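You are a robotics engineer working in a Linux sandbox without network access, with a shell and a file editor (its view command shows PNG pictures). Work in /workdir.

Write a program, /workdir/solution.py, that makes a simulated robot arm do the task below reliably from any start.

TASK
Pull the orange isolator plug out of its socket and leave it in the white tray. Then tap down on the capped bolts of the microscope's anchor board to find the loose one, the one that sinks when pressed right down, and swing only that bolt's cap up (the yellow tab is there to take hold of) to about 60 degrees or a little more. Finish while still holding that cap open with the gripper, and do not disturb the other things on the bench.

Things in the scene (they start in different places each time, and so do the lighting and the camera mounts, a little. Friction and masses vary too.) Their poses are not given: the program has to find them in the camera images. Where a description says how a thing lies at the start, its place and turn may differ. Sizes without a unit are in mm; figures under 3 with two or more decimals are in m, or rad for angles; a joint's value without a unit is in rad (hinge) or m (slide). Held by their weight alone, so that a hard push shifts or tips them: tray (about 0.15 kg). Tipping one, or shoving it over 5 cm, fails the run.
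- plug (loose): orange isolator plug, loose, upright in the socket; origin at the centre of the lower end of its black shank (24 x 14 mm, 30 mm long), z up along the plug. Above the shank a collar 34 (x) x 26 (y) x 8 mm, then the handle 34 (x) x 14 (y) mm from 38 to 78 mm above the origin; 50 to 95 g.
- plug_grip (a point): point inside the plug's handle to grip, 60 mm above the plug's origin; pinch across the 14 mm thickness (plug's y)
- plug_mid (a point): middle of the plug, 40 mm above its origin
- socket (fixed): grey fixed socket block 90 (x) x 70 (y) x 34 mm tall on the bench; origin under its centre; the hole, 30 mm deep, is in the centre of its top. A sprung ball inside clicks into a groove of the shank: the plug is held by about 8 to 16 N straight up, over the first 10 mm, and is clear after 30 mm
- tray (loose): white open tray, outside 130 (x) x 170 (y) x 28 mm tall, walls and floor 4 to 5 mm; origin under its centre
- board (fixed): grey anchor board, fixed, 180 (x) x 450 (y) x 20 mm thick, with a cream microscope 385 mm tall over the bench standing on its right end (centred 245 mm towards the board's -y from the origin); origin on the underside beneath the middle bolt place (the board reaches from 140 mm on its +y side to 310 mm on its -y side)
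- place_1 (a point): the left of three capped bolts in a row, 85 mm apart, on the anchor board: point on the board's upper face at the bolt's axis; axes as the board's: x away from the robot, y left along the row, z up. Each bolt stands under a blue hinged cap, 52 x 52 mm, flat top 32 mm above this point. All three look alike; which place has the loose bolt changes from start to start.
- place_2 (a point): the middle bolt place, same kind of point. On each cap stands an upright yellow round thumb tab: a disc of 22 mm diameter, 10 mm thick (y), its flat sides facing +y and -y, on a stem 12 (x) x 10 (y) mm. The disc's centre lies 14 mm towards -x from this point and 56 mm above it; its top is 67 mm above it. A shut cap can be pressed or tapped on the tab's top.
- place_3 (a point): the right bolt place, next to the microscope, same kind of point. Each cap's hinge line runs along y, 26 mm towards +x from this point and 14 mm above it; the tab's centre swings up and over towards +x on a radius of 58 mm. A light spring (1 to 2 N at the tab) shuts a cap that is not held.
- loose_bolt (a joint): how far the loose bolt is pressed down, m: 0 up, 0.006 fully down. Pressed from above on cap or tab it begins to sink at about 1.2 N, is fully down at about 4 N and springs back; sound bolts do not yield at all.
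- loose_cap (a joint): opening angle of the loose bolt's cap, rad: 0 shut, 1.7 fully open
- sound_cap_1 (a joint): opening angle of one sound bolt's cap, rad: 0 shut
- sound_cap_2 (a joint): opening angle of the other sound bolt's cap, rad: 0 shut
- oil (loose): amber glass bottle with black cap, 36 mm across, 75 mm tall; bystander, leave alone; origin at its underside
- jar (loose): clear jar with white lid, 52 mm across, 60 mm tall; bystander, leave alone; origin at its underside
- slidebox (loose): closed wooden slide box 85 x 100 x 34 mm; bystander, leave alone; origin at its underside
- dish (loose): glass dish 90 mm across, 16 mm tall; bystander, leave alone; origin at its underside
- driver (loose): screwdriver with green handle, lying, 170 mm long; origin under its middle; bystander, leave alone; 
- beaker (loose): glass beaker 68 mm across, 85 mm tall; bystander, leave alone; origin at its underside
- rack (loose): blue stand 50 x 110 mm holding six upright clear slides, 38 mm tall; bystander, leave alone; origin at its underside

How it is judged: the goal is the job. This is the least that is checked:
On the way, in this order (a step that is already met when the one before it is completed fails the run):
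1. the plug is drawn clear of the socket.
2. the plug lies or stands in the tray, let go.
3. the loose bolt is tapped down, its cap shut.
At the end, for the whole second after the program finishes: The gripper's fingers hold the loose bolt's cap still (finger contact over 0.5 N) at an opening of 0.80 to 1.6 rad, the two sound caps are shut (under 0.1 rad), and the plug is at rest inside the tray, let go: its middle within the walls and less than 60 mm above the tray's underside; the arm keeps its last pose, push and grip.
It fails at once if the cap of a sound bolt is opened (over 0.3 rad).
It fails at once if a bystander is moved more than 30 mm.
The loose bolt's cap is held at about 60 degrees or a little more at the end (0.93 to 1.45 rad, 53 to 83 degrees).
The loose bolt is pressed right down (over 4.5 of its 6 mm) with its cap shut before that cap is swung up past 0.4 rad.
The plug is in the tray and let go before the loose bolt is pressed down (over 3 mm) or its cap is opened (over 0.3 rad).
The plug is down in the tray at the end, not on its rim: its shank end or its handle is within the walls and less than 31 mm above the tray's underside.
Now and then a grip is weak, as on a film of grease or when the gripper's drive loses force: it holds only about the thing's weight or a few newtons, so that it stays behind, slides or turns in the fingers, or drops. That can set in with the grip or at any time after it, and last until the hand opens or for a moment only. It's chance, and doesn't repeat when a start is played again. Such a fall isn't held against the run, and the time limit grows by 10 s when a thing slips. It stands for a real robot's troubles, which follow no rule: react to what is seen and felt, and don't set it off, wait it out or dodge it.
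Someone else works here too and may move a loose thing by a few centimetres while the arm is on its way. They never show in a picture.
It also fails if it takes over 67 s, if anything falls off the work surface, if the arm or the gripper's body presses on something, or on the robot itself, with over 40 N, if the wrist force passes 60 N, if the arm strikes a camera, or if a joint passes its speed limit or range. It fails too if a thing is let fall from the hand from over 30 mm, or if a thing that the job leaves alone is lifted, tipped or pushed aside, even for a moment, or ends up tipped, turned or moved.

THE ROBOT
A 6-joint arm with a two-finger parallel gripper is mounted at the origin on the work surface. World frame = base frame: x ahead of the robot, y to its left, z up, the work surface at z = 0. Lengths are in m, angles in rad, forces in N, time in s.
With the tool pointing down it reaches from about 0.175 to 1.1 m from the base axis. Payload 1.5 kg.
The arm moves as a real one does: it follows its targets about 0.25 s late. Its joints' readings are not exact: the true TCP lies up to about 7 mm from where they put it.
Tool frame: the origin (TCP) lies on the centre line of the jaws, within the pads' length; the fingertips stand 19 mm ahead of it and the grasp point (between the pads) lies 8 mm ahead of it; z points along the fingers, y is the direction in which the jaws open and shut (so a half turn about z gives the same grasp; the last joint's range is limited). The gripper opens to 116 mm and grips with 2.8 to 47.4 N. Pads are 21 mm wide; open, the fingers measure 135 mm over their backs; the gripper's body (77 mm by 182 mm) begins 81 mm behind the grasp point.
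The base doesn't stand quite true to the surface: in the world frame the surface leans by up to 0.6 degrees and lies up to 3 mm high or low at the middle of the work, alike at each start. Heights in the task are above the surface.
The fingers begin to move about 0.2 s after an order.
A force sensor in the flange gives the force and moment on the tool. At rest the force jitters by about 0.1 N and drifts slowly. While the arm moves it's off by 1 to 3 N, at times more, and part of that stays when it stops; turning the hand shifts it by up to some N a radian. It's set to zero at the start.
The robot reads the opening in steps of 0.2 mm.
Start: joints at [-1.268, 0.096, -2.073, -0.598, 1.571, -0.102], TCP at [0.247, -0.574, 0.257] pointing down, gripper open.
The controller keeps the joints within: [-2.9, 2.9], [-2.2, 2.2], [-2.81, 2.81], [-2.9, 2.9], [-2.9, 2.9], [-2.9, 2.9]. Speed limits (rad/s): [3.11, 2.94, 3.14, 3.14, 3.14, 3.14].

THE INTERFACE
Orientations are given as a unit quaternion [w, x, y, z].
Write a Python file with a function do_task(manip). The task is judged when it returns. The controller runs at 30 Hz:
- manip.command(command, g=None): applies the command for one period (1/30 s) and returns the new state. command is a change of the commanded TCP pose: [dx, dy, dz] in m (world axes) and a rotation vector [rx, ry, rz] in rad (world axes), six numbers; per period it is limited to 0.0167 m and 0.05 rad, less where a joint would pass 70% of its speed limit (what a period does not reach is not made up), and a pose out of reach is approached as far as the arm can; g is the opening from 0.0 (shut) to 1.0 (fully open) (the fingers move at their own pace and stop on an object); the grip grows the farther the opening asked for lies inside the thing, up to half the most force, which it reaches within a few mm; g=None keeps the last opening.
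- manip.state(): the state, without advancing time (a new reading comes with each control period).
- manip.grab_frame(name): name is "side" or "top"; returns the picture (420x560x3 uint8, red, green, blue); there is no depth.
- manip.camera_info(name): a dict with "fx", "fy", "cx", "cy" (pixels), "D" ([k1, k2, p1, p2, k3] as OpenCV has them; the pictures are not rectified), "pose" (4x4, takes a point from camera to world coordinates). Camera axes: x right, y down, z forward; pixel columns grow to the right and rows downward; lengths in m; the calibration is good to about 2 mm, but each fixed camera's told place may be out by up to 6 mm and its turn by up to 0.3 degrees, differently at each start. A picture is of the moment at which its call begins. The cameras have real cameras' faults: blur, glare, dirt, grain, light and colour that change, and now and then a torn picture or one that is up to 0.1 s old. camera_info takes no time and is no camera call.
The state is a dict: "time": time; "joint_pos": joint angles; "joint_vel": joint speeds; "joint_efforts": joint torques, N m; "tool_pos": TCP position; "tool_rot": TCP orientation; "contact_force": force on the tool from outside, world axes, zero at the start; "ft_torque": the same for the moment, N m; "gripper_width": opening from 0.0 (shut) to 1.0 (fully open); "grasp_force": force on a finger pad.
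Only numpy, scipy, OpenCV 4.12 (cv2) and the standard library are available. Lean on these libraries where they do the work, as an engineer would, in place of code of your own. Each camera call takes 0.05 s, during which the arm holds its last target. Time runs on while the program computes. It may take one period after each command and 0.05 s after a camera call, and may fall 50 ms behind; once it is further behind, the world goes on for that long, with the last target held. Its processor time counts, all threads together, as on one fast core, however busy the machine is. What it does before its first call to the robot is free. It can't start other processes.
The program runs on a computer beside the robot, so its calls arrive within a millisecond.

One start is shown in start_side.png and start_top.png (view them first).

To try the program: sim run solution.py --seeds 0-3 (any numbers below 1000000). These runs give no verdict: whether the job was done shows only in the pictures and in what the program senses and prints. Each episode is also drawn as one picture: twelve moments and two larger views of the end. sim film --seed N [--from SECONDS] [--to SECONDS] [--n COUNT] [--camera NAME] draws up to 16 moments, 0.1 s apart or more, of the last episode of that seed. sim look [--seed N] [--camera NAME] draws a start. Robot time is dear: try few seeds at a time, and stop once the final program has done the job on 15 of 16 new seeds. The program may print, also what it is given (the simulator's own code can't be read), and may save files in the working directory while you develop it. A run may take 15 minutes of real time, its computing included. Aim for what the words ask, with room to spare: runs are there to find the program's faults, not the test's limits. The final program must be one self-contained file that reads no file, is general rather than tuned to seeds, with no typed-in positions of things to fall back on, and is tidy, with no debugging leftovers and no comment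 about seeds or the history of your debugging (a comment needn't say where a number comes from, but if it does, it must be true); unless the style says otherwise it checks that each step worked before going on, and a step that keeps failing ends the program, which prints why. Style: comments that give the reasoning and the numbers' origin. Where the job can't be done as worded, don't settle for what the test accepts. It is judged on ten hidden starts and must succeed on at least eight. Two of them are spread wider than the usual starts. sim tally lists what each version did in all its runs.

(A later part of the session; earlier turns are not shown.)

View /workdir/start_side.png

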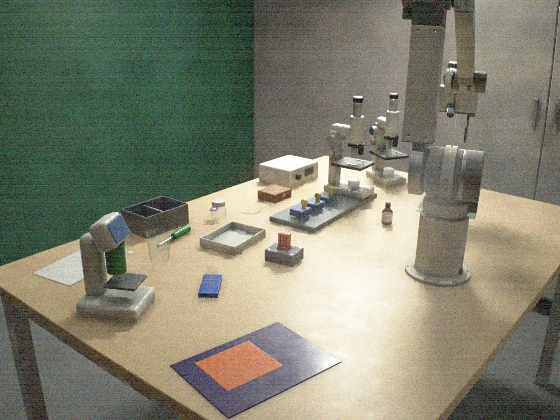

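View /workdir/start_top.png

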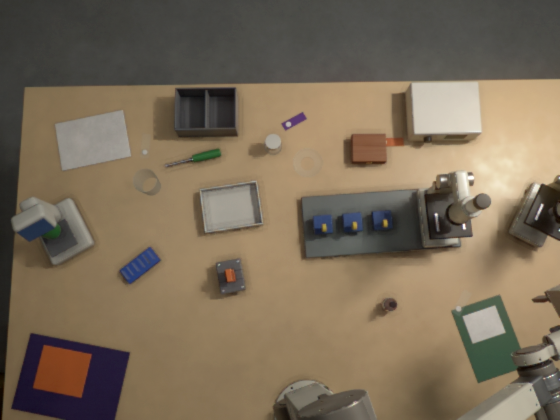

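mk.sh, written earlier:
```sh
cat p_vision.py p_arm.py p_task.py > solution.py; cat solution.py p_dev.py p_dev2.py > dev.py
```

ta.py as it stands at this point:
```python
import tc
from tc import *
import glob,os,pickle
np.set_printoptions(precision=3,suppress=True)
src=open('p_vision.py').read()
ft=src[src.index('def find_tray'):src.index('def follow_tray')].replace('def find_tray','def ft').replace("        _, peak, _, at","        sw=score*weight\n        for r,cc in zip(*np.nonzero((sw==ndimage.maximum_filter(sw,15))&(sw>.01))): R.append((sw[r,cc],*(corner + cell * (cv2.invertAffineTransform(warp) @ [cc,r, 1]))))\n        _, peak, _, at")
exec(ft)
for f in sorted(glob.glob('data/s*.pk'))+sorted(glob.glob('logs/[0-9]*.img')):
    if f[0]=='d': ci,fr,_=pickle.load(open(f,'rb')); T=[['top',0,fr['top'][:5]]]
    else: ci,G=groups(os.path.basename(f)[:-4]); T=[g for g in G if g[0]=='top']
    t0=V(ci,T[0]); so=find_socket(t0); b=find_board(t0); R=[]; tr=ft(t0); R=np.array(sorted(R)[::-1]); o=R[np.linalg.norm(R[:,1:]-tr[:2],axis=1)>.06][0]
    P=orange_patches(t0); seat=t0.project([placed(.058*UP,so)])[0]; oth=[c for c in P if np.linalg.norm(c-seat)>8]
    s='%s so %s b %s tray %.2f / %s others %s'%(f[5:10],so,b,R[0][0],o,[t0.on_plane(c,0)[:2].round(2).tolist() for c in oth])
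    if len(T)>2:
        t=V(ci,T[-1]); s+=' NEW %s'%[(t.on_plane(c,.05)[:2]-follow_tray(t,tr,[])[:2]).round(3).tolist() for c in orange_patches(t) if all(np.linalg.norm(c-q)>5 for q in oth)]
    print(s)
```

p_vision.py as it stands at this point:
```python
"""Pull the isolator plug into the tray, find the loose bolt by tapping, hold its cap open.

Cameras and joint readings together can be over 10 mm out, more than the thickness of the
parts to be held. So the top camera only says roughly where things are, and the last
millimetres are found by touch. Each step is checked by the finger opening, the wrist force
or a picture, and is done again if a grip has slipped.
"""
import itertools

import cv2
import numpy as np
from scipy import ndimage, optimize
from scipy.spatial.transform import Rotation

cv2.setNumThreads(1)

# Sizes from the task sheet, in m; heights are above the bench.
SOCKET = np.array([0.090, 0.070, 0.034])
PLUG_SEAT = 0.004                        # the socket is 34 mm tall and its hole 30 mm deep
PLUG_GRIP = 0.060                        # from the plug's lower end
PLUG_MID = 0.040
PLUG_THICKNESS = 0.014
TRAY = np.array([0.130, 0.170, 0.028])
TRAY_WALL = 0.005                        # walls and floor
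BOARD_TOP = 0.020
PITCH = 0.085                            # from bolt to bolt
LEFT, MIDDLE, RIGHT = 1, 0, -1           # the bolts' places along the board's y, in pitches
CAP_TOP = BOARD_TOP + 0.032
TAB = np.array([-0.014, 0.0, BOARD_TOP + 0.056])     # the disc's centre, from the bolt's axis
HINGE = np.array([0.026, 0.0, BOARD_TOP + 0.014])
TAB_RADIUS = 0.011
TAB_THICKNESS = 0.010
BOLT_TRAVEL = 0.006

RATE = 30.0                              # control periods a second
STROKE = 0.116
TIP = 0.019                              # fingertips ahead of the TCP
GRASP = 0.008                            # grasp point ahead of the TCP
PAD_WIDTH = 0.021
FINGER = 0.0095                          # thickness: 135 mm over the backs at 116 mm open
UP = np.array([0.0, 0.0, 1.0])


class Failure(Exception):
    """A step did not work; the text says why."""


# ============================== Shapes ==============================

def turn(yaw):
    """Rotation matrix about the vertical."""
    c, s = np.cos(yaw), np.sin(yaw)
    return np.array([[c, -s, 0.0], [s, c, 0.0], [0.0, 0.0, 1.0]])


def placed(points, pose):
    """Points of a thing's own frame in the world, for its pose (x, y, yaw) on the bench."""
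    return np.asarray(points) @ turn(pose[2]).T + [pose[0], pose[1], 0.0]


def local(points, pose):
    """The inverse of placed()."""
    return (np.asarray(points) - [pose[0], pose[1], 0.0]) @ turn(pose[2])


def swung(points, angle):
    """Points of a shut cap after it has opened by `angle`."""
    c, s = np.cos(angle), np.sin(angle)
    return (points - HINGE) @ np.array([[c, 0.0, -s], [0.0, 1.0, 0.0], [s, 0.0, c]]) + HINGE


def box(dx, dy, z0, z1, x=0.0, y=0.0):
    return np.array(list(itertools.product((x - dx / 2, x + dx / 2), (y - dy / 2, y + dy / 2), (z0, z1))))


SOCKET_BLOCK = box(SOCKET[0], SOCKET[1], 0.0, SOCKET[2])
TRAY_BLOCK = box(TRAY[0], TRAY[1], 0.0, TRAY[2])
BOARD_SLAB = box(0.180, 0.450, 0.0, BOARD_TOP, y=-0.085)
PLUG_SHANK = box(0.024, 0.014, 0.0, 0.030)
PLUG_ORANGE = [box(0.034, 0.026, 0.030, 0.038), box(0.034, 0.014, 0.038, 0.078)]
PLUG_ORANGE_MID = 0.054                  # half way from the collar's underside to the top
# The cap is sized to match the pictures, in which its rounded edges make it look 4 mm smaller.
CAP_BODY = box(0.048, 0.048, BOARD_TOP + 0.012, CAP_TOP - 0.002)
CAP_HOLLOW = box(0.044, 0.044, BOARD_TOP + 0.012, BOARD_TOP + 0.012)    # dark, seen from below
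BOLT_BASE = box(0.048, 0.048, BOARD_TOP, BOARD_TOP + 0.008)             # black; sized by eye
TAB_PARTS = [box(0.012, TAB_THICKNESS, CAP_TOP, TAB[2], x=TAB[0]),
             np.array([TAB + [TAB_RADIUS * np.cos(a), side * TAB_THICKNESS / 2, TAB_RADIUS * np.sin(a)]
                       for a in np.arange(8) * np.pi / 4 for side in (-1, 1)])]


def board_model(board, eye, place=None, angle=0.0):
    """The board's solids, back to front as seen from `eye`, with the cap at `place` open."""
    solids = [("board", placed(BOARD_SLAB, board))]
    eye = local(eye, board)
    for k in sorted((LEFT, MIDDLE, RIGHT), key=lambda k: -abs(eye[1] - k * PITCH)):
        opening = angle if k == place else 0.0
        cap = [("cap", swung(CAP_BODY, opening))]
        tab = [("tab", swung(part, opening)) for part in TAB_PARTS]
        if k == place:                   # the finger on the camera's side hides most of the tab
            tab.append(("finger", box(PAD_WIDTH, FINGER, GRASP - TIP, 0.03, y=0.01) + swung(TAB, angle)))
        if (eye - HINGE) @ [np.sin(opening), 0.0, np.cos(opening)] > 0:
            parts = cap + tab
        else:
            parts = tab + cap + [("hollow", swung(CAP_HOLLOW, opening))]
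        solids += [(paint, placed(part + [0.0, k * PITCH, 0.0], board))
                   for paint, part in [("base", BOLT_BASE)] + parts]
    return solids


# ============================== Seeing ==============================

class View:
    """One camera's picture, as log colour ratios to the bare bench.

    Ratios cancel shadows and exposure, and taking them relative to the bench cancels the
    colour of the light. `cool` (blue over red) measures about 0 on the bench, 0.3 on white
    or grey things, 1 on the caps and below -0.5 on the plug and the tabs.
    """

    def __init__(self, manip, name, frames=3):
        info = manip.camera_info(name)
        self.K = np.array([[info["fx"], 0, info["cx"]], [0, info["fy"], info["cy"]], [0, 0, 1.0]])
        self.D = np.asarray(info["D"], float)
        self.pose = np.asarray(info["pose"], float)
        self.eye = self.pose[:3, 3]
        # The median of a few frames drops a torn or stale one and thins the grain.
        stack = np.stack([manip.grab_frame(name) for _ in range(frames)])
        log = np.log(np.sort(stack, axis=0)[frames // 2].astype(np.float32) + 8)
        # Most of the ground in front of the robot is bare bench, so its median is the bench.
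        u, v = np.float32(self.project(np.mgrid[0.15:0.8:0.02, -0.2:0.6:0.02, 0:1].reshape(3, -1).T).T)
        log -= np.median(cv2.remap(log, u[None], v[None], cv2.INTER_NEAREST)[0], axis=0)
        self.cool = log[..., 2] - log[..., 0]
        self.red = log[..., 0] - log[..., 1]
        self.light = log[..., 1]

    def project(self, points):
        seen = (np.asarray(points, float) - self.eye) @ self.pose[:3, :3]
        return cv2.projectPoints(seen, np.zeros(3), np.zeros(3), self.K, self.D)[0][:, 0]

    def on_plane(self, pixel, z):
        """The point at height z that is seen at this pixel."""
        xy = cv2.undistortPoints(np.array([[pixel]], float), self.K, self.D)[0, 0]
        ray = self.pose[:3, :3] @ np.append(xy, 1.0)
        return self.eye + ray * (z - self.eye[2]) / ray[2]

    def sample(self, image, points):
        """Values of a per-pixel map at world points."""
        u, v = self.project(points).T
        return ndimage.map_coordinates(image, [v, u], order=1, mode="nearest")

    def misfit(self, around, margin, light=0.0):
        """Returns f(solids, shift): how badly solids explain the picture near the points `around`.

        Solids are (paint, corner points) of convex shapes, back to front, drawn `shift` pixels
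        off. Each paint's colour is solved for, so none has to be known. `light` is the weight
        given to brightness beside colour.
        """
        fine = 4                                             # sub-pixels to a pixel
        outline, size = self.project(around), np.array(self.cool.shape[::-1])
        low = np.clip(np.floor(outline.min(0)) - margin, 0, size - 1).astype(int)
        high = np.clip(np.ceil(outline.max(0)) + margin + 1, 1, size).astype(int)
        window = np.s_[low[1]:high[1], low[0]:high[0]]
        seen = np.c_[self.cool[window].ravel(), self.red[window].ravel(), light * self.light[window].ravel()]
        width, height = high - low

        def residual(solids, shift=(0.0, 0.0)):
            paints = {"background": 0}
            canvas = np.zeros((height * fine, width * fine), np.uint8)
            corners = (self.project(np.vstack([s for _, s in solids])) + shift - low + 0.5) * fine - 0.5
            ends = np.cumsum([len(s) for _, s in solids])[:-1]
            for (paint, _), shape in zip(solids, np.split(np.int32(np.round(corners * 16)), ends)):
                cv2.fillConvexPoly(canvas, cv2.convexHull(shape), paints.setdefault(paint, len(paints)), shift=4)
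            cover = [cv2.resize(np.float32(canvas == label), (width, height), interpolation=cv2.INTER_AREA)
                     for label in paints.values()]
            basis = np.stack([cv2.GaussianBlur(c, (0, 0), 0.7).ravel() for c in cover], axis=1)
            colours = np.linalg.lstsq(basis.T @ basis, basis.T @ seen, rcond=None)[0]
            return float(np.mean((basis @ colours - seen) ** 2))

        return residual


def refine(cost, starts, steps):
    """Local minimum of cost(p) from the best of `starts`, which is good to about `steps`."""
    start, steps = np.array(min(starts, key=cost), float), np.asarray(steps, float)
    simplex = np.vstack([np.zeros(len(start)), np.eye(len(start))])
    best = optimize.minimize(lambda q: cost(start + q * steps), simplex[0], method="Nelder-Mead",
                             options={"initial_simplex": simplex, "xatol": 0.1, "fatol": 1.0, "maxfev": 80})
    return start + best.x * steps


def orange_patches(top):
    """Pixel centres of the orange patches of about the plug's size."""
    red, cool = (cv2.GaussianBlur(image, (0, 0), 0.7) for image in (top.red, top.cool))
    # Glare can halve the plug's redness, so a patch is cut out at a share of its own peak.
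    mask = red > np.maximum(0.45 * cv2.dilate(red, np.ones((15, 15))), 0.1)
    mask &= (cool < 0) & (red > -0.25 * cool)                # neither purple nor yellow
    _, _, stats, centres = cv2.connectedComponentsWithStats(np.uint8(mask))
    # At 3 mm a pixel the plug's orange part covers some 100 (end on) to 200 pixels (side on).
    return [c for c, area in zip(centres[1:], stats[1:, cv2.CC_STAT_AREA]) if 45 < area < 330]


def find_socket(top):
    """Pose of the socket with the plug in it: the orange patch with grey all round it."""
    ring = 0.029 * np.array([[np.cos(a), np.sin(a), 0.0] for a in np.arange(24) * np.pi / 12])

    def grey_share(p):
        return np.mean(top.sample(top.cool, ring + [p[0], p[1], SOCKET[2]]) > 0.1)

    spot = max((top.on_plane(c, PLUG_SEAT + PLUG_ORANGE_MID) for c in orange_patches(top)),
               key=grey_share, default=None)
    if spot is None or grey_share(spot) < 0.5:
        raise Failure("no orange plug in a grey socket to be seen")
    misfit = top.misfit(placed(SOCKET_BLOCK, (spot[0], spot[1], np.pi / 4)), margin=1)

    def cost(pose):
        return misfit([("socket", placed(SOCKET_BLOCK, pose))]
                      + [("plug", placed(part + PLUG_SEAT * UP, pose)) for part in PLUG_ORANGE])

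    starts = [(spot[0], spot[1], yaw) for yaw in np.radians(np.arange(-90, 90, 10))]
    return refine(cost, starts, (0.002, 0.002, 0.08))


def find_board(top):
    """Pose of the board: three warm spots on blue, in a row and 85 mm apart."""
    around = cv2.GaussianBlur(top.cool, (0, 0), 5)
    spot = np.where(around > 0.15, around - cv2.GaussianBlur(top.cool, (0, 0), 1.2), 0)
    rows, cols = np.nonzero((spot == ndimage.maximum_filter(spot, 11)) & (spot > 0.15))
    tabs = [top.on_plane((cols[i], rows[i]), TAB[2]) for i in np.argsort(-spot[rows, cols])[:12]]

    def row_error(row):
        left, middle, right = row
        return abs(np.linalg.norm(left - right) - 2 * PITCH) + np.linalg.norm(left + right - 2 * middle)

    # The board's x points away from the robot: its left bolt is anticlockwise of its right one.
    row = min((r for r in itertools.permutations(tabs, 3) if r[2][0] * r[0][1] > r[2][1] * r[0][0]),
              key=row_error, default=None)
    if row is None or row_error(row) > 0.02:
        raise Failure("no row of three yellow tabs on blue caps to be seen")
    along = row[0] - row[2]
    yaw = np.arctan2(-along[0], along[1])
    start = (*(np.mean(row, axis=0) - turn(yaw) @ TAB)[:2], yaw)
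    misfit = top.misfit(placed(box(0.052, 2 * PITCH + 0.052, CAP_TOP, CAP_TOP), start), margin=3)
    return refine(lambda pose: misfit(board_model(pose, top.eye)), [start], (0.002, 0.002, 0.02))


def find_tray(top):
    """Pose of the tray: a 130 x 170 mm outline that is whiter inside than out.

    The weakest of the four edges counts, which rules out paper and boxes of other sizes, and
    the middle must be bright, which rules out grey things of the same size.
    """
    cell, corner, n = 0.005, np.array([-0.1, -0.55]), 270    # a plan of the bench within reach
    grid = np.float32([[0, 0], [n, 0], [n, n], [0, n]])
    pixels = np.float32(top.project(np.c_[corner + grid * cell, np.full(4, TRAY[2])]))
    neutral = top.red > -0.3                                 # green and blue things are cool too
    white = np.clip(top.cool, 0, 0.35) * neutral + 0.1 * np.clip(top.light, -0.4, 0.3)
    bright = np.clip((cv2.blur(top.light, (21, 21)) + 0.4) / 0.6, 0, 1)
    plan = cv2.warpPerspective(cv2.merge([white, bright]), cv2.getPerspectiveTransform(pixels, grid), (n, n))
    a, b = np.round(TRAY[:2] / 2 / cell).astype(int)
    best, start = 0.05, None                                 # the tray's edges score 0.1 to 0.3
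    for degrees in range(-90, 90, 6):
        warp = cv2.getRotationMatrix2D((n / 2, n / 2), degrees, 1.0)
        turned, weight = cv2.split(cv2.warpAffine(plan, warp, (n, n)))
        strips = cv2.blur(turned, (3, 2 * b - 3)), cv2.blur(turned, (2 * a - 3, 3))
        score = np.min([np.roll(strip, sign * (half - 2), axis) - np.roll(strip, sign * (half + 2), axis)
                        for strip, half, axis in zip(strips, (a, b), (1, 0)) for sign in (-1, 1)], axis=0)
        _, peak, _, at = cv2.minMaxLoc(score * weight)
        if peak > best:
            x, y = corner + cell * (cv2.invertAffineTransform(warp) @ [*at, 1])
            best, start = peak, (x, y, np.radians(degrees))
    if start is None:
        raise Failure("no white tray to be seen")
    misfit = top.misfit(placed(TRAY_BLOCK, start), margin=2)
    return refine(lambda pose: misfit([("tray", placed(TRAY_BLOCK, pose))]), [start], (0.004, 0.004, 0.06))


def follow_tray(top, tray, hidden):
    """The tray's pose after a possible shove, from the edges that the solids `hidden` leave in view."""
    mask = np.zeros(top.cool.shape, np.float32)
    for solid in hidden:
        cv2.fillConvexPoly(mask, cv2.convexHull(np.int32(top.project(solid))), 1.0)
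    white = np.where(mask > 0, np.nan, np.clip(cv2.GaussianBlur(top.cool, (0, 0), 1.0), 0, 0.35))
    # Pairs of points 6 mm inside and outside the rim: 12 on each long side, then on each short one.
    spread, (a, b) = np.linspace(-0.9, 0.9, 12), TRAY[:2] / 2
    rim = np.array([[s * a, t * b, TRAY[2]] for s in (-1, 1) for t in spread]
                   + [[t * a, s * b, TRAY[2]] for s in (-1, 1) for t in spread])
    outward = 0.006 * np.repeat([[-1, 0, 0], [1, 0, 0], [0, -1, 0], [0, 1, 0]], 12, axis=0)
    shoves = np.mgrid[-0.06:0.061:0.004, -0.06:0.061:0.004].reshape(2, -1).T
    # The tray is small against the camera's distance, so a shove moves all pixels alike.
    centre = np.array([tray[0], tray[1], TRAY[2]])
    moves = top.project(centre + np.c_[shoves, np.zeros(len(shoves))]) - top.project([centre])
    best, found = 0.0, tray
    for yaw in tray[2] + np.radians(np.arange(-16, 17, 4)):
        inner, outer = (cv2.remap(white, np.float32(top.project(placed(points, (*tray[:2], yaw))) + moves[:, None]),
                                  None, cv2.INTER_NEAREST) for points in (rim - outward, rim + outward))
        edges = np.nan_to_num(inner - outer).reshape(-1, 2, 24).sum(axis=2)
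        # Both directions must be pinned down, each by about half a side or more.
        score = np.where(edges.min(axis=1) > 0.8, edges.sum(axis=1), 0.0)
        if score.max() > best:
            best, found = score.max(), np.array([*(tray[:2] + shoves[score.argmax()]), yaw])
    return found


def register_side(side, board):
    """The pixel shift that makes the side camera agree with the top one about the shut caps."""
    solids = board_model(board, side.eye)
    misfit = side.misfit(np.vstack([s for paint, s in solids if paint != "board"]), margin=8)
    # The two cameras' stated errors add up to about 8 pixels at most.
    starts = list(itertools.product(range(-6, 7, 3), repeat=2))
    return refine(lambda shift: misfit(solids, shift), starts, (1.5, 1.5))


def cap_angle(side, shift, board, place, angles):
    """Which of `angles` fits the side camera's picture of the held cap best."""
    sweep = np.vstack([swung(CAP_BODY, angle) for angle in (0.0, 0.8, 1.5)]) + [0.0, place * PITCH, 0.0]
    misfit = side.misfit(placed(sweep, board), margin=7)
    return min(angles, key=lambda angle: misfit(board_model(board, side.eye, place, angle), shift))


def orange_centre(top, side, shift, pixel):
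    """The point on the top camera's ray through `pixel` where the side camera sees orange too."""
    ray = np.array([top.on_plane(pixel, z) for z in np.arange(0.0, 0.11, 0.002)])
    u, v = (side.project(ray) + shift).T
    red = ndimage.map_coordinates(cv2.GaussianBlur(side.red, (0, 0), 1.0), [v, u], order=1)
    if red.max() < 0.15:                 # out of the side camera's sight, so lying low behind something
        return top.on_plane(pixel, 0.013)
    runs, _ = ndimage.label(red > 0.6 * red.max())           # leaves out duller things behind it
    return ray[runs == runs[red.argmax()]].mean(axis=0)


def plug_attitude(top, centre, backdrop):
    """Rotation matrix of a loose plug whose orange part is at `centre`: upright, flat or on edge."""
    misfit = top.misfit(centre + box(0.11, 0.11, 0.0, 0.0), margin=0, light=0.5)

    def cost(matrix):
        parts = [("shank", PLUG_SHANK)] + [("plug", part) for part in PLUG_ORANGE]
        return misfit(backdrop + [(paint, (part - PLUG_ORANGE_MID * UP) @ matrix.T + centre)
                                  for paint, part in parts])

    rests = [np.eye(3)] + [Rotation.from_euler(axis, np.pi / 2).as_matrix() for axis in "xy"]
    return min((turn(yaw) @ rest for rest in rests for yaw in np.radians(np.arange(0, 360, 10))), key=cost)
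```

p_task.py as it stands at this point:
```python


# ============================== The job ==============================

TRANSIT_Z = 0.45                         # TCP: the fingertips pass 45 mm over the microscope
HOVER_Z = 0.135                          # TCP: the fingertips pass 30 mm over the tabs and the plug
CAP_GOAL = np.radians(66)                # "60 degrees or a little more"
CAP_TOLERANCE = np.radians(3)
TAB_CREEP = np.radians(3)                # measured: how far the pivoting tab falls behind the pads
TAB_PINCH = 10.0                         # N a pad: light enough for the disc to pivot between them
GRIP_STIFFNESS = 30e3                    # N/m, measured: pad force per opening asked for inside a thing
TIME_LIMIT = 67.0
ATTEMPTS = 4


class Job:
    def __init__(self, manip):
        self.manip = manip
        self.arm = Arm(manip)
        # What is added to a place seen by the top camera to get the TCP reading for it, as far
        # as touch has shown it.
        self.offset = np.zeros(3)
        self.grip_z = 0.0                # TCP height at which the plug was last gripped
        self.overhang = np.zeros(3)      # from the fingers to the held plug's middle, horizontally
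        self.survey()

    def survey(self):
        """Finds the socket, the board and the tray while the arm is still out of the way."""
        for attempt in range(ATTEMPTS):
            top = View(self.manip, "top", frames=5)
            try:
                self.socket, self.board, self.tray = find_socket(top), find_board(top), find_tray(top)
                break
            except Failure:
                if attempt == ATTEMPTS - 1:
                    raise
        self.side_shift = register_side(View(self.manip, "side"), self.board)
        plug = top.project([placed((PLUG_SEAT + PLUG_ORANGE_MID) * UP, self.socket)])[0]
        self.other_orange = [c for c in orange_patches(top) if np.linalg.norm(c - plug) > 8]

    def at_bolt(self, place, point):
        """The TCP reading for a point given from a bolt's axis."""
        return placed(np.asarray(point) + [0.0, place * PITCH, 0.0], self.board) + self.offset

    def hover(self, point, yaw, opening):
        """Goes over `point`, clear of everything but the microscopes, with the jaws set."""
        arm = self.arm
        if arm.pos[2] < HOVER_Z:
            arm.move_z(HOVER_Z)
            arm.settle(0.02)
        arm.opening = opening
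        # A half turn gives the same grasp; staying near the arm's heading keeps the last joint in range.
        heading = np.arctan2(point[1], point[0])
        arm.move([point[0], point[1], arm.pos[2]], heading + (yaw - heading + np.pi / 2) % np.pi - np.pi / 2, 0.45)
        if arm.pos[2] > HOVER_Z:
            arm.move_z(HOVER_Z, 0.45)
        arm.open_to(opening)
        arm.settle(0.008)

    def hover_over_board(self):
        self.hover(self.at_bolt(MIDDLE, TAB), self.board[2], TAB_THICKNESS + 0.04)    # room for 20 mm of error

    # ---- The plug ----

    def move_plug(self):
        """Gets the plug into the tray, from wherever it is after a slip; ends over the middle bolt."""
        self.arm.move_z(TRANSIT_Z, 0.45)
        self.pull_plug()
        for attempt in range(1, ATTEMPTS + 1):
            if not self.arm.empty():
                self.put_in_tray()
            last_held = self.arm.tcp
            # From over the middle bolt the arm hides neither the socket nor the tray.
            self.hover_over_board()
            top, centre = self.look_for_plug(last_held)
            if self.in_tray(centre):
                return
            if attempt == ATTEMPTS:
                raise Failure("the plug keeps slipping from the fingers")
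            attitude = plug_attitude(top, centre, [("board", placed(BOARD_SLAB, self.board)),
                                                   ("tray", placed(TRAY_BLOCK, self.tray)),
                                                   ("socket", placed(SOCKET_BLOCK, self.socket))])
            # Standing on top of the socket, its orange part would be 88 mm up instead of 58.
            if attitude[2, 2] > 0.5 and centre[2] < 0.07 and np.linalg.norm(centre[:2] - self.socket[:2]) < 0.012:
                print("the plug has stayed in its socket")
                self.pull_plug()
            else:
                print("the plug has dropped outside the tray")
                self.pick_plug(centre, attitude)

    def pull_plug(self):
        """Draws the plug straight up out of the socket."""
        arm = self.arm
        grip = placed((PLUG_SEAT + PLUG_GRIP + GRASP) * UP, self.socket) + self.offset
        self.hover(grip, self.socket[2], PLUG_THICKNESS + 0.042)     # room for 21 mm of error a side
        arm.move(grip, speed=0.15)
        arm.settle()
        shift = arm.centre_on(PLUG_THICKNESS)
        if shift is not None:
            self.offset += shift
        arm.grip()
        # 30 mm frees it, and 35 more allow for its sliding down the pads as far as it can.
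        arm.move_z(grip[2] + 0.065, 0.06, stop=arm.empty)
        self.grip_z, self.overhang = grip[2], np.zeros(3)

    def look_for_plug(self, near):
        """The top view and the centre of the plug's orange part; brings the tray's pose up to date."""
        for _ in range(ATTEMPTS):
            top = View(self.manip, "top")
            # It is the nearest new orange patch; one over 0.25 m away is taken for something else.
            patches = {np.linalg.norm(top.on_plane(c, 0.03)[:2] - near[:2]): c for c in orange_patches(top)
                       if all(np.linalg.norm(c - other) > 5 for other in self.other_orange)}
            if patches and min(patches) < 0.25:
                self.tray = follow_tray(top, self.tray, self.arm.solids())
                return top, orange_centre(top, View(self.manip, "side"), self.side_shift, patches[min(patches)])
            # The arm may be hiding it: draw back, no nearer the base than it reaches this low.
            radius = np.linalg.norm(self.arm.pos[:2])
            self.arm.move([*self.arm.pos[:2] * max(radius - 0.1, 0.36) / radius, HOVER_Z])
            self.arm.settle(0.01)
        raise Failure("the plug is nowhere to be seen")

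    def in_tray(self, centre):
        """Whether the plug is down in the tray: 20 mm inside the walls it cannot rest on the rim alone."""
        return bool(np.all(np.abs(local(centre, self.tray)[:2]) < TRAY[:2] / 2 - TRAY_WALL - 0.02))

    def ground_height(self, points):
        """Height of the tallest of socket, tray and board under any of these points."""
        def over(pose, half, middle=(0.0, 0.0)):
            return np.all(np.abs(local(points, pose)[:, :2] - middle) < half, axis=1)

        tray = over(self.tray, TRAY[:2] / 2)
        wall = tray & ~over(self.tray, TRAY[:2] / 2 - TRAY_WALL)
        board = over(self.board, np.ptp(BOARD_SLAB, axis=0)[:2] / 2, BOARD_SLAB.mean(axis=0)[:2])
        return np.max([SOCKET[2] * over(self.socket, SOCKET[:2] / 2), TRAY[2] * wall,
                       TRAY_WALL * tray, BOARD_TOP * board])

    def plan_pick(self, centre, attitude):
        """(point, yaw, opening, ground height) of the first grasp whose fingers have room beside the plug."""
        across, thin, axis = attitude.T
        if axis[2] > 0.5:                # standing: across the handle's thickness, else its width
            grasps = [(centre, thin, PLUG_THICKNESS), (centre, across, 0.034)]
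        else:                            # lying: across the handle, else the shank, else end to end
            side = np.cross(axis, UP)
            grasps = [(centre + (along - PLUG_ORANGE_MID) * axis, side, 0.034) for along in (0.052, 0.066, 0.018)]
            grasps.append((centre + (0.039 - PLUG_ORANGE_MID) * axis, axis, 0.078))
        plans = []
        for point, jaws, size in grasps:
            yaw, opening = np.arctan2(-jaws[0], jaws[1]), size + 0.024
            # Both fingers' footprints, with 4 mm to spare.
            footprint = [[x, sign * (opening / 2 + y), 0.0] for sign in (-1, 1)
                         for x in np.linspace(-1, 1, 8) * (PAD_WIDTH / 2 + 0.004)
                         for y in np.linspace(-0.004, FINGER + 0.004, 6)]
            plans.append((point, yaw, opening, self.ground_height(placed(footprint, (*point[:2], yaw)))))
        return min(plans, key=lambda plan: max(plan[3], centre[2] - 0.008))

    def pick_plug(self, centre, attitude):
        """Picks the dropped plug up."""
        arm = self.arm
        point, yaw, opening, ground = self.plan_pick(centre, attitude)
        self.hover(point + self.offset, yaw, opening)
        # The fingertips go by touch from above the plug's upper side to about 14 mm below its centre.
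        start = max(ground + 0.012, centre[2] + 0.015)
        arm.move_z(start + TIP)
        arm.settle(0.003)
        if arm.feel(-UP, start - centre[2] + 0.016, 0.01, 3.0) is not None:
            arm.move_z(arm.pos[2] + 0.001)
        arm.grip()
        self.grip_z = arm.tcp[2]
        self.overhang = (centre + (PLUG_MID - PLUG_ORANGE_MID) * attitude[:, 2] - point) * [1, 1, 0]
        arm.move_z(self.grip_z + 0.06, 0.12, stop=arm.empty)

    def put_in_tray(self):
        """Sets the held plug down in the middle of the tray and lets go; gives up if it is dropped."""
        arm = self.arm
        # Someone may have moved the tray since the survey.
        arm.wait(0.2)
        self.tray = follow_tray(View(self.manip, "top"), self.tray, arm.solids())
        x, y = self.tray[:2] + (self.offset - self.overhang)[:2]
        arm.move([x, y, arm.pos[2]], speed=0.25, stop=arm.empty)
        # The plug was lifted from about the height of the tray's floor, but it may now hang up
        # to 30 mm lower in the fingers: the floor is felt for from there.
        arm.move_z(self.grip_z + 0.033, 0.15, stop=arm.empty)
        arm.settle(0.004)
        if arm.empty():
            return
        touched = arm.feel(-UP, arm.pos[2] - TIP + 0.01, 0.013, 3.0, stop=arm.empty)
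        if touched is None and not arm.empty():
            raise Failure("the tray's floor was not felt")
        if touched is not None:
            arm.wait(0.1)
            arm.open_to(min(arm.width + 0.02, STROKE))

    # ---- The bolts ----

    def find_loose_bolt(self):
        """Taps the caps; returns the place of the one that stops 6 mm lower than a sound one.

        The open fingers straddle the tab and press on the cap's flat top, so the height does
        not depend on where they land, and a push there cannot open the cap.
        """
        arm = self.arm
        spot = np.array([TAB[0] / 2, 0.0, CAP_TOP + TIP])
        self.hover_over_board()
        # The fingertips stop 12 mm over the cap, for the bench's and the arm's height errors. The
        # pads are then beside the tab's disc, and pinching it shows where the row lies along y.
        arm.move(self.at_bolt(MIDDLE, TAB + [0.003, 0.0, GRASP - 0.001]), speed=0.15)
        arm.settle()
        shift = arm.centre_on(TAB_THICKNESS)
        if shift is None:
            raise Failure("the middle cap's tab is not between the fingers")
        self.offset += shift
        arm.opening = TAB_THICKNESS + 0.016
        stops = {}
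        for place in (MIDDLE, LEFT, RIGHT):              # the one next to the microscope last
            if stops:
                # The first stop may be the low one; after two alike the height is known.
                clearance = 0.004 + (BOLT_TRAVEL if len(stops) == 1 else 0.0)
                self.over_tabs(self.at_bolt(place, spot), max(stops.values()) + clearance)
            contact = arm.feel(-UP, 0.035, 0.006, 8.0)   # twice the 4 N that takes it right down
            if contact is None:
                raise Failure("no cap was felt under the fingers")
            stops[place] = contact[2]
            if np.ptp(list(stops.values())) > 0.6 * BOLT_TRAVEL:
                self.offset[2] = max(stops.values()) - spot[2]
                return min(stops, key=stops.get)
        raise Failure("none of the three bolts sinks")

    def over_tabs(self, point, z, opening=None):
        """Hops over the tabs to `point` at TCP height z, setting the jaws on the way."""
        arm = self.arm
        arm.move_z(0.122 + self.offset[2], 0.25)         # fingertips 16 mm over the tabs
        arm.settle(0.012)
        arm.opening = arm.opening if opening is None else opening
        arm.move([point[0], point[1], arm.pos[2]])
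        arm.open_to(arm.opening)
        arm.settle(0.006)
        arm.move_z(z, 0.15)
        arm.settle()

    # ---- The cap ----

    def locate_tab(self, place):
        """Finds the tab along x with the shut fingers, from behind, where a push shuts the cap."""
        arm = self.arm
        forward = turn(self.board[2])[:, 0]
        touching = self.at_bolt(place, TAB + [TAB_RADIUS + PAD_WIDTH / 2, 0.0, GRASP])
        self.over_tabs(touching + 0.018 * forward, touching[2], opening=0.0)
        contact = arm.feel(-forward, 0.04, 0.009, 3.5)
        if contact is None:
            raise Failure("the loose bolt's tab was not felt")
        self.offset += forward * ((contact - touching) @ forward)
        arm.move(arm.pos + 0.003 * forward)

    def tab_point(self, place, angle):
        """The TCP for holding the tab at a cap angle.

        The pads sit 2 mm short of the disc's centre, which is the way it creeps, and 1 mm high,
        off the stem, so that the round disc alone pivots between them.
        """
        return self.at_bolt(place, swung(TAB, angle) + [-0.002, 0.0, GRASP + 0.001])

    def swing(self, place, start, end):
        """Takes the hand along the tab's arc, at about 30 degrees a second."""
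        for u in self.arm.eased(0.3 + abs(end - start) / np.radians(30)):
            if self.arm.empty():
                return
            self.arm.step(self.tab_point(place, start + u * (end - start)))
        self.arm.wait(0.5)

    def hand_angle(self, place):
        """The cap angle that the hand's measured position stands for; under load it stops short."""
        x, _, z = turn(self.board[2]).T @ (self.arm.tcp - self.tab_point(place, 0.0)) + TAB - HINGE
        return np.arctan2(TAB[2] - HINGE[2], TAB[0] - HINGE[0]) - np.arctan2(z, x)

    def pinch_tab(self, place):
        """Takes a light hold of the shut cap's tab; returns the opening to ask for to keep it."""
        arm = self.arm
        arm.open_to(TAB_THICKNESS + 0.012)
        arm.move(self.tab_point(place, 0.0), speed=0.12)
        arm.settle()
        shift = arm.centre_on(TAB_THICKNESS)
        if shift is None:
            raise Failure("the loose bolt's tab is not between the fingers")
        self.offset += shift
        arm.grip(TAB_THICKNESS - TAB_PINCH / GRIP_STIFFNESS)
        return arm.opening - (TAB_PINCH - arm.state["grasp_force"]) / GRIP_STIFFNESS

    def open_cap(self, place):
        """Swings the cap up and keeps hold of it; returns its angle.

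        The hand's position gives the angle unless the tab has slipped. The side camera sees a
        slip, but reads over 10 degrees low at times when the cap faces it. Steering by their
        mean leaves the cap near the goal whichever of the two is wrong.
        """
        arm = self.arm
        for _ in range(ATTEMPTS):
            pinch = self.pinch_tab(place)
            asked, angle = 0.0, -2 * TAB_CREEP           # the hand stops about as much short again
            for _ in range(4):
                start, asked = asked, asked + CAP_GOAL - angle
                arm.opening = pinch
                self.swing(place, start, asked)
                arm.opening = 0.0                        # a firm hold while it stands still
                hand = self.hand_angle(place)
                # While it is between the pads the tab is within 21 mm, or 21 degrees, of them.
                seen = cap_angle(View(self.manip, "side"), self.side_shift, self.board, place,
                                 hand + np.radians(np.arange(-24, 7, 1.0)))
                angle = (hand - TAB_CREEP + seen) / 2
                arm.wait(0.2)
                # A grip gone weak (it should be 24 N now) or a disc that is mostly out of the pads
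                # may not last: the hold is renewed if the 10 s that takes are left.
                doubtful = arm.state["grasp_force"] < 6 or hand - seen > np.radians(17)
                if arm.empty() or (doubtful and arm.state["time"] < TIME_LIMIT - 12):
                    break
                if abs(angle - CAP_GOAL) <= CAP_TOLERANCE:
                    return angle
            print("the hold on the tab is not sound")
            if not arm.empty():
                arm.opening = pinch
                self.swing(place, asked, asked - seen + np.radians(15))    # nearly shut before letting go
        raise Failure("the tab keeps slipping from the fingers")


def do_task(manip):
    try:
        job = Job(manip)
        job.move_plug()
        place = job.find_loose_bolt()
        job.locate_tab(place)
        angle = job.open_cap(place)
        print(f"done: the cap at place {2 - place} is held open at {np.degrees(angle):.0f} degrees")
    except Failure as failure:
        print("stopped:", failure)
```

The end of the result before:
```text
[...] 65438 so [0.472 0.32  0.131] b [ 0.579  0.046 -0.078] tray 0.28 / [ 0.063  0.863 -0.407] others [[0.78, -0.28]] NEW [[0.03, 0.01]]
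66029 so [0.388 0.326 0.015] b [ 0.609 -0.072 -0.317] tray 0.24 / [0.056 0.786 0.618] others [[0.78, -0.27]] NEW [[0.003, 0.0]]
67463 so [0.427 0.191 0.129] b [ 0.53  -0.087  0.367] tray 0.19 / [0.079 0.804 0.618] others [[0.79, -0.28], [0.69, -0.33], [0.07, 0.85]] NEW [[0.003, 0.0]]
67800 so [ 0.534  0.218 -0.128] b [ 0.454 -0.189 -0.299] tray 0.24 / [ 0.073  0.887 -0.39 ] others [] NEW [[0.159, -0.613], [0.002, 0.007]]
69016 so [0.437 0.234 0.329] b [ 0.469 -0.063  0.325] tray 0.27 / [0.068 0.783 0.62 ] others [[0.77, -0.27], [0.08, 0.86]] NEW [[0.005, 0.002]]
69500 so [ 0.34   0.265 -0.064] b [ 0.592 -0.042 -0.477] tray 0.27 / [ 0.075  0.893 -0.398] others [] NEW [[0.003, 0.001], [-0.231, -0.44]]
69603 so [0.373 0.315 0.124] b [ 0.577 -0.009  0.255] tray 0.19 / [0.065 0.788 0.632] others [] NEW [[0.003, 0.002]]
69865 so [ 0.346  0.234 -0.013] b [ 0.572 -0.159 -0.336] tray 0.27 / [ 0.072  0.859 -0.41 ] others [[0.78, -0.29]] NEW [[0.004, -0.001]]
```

```bash
cd /workdir; python3 - <<'E'
def rep(f,*P):
    s=open(f).read()
    for a,b in P:
        assert s.count(a)==1,a
        s=s.replace(a,b)
    open(f,'w').write(s)
rep('p_vision.py',
('"""Pixel centres of the orange patches of about the plug\'s size."""','"""(centre pixel, redness) of the orange patches of about the plug\'s size, the reddest first."""'),
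("_, _, stats, centres = cv2.conn","count, labels, stats, centres = cv2.conn"),
("    return [c for c, area in zip(centres[1:], stats[1:, cv2.CC_STAT_AREA]) if 45 < area < 330]\n",
"""    patches = [(centres[i], red[labels == i].mean()) for i in range(1, count) if 45 < stats[i, cv2.CC_STAT_AREA] < 330]
    return sorted(patches, key=lambda patch: -patch[1])
"""),
("the orange patch with grey all round it","the reddest patch with grey round it"),
("""    def grey_share(p):
        return np.mean(top.sample(top.cool, ring + [p[0], p[1], SOCKET[2]]) > 0.1)

    spot = max((top.on_plane(c, PLUG_SEAT + PLUG_ORANGE_MID) for c in orange_patches(top)),
               key=grey_share, default=None)
    if spot is None or grey_share(spot) < 0.5:
        raise""","""    for pixel, _ in orange_patches(top):
        spot = top.on_plane(pixel, PLUG_SEAT + PLUG_ORANGE_MID)
        if np.mean(top.sample(top.cool, ring + [spot[0], spot[1], SOCKET[2]]) > 0.06) > 0.6:
            break
    else:
        raise"""),
("range(24) * np.pi / 12])\n\n","range(24) * np.pi / 12])\n"),
("""        strips = cv2.blur(turned, (3, 2 * b - 3)), cv2.blur(turned, (2 * a - 3, 3))
        score = np.min([np.roll(strip, sign * (half - 2), axis) - np.roll(strip, sign * (half + 2), axis)
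                        for strip, half, axis in zip(strips, (a, b), (1, 0)) for sign in (-1, 1)], axis=0)
""","""        weakest = score = np.full((n, n), np.inf, np.float32)
        for size, out, along, axes in (((3, b - 2), a, b // 2, (1, 0)), ((a - 2, 3), b, a // 2, (0, 1))):
            strip = cv2.blur(turned, size)
            for side, half in itertools.product((-1, 1), (-along, along)):
                step = np.roll(strip, (side * (out - 2), half), axes) - np.roll(strip, (side * (out + 2), half), axes)
                weakest, score = np.minimum(weakest, step), np.minimum(score, np.maximum(weakest, step))
"""),
("""    The weakest of the four edges counts, which rules out paper and boxes of other sizes, and
    the middle must be bright, which rules out grey things of the same size.
""","""    The second weakest of the eight half edges counts, which allows for a neighbour but rules out
    paper and boxes of other sizes. The middle must be bright, unlike a grey thing of this size.
"""))
rep('p_task.py',
("[c for c in orange_patches(top) if np.linalg.norm(c - plug) > 8]","[patch for patch in orange_patches(top) if np.linalg.norm(patch[0] - plug) > 8]"),
("""            # It is the nearest new orange patch; one over 0.25 m away is taken for something else.
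            patches = {np.linalg.norm(top.on_plane(c, 0.03)[:2] - near[:2]): c for c in orange_patches(top)
                       if all(np.linalg.norm(c - other) > 5 for other in self.other_orange)}
            if patches and min(patches) < 0.25:
                self.tray = follow_tray(top, self.tray, self.arm.solids())
                return top, orange_centre(top, View(self.manip, "side"), self.side_shift, patches[min(patches)])
""","""            # It is the reddest patch that was not there at the start, within 0.25 m of where it was held.
            for pixel, redness in orange_patches(top):
                known = any(np.linalg.norm(pixel - p) < 5 and redness < 1.5 * r for p, r in self.other_orange)
                if not known and np.linalg.norm(top.on_plane(pixel, 0.03)[:2] - near[:2]) < 0.25:
                    self.tray = follow_tray(top, self.tray, self.arm.solids())
                    return top, orange_centre(top, View(self.manip, "side"), self.side_shift, pixel)
"""))
s=open('ta.py').read()
s=s.replace("oth=[c for c in P if np.linalg.norm(c-seat)>8]","oth=[c for c,r in P if np.linalg.norm(c-seat)>8]").replace("[t0.on_plane(c,0)[:2].round(2).tolist() for c in oth]","[('*' if np.linalg.norm(c-seat)<8 else '')+'%.2f'%r for c,r in P][:4]")
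s=s.replace("[(t.on_plane(c,.05)[:2]-follow_tray(t,tr,[])[:2]).round(3).tolist() for c in orange_patches(t) if all(np.linalg.norm(c-q)>5 for q in oth)]","['%.2f@%.2f'%(r,np.linalg.norm(t.on_plane(c,.05)[:2]-tr[:2])) for c,r in orange_patches(t) if all(np.linalg.norm(c-q)>5 for q in oth)][:3]")
s=s.replace("'%s so %s b %s tray %.2f / %s others %s'%(f[5:10],so,b,","'%s so %s tr %s %.2f / %s %s'%(f[5:10],so,tr,")
open('ta.py','w').write(s)
E
sh mk.sh; python3 ta.py
```

```text
s0_82 so [ 0.529  0.167 -0.385] tr [0.55  0.396 0.046] 0.21 / [0.052 0.789 0.632] ['*0.28']
s1_17 so [ 0.479  0.349 -0.181] tr [0.502 0.177 0.144] 0.25 / [0.056 0.792 0.587] ['0.43', '*0.41', '0.37']
s2_17 so [ 0.386  0.188 -0.402] tr [ 0.555  0.339 -0.139] 0.12 / [ 0.071  0.869 -0.401] ['*0.46', '0.40', '0.23', '0.13']
s3_17 so [ 0.534  0.218 -0.109] tr [ 0.598  0.363 -0.12 ] 0.23 / [ 0.082  0.878 -0.397] ['*0.43']
s4_17 so [0.585 0.2   0.147] tr [ 0.617  0.354 -0.047] 0.26 / [0.065 0.792 0.576] ['0.46', '0.45', '*0.43', '0.16']
s5_47 so [0.388 0.326 0.015] tr [0.668 0.213 0.113] 0.26 / [0.048 0.781 0.646] ['*0.45', '0.41']
s6_48 so [0.339 0.315 0.107] tr [ 0.515  0.297 -0.097] 0.27 / [0.04  0.784 0.656] ['*0.39', '0.38']
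s7_49 so [ 0.528  0.208 -0.267] tr [ 0.519  0.382 -0.007] 0.25 / [ 0.07   0.863 -0.407] ['*0.41', '0.35']
57733 so [0.585 0.2   0.147] tr [ 0.617  0.354 -0.047] 0.26 / [0.065 0.792 0.576] ['0.46', '0.45', '*0.43', '0.16'] NEW ['0.45@0.00', '0.16@0.66', '0.14@0.63']
57781 so [ 0.362  0.205 -0.109] tr [ 0.519  0.293 -0.072] 0.24 / [ 0.058  0.856 -0.411] ['*0.43', '0.19'] NEW ['0.37@0.00', '0.24@0.74', '0.21@0.69']
58164 so [ 0.437  0.283 -0.248] tr [0.641 0.248 0.019] 0.24 / [ 0.076  0.869 -0.401] ['*0.45', '0.35', '0.29']
59857 so [ 0.454  0.165 -0.224] tr [ 0.553  0.333 -0.115] 0.16 / [ 0.045  0.205 -0.494] ['0.34', '*0.31'] NEW ['0.31@0.01']
59983 so [ 0.529  0.167 -0.379] tr [0.55  0.396 0.05 ] 0.21 / [0.052 0.787 0.666] ['*0.29'] NEW ['0.31@0.01']
60963 so [0.339 0.315 0.107] tr [ 0.515  0.297 -0.097] 0.27 / [0.04  0.784 0.656] ['*0.39', '0.38'] NEW ['0.52@0.48', '0.40@0.00']
61537 so [ 0.479  0.349 -0.181] tr [0.502 0.177 0.144] 0.25 / [0.056 0.792 0.587] ['0.43', '*0.41', '0.37'] NEW ['0.36@0.00', '0.12@0.49']
62369 so [0.448 0.28  0.272] tr [0.701 0.163 0.049] 0.25 / [ 0.044  0.862 -0.402] ['*0.45', '0.40'] NEW ['0.39@0.00']
63825 so [0.513 0.212 0.184] tr [ 0.695  0.222 -0.049] 0.14 / [0.053 0.805 0.592] ['0.41', '*0.37'] NEW ['0.25@0.03']
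64070 so [ 0.386  0.188 -0.403] tr [ 0.555  0.339 -0.142] 0.12 / [ 0.068  0.865 -0.403] ['*0.47', '0.40', '0.24', '0.13']
64925 so [ 0.424  0.196 -0.371] tr [0.534 0.387 0.047] 0.16 / [ 0.102  0.871 -0.426] ['0.56', '*0.48', '0.45', '0.30'] NEW ['0.46@0.03', '0.11@0.06']
65438 so [0.472 0.32  0.131] tr [ 0.64   0.306 -0.032] 0.27 / [ 0.069  0.874 -0.399] ['0.35', '*0.34'] NEW ['0.36@0.03']
66029 so [0.388 0.326 0.015] tr [0.668 0.213 0.113] 0.26 / [0.048 0.781 0.646] ['*0.45', '0.41'] NEW ['0.39@0.00']
67463 so [0.427 0.191 0.129] tr [0.644 0.312 0.141] 0.20 / [ 0.081  0.883 -0.395] ['0.45', '*0.41', '0.36', '0.16'] NEW ['0.35@0.03']
67800 so [ 0.534  0.218 -0.128] tr [ 0.598  0.364 -0.119] 0.24 / [ 0.075  0.878 -0.397] ['*0.40'] NEW ['0.40@0.65', '0.35@0.02']
69016 so [0.437 0.234 0.329] tr [ 0.621  0.325 -0.073] 0.28 / [0.059 0.79  0.582] ['*0.37', '0.36', '0.23'] NEW ['0.36@0.00']
69500 so [ 0.34   0.265 -0.064] tr [ 0.55   0.255 -0.019] 0.27 / [ 0.063  0.871 -0.402] ['*0.43'] NEW ['0.35@0.00', '0.16@0.50']
69603 so [0.373 0.315 0.124] tr [ 0.571  0.351 -0.021] 0.19 / [0.053 0.798 0.604] ['*0.66'] NEW ['0.43@0.03']
69865 so [ 0.346  0.234 -0.013] tr [0.617 0.173 0.13 ] 0.27 / [ 0.08   0.86  -0.405] ['*0.38', '0.36'] NEW ['0.35@0.02']
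```

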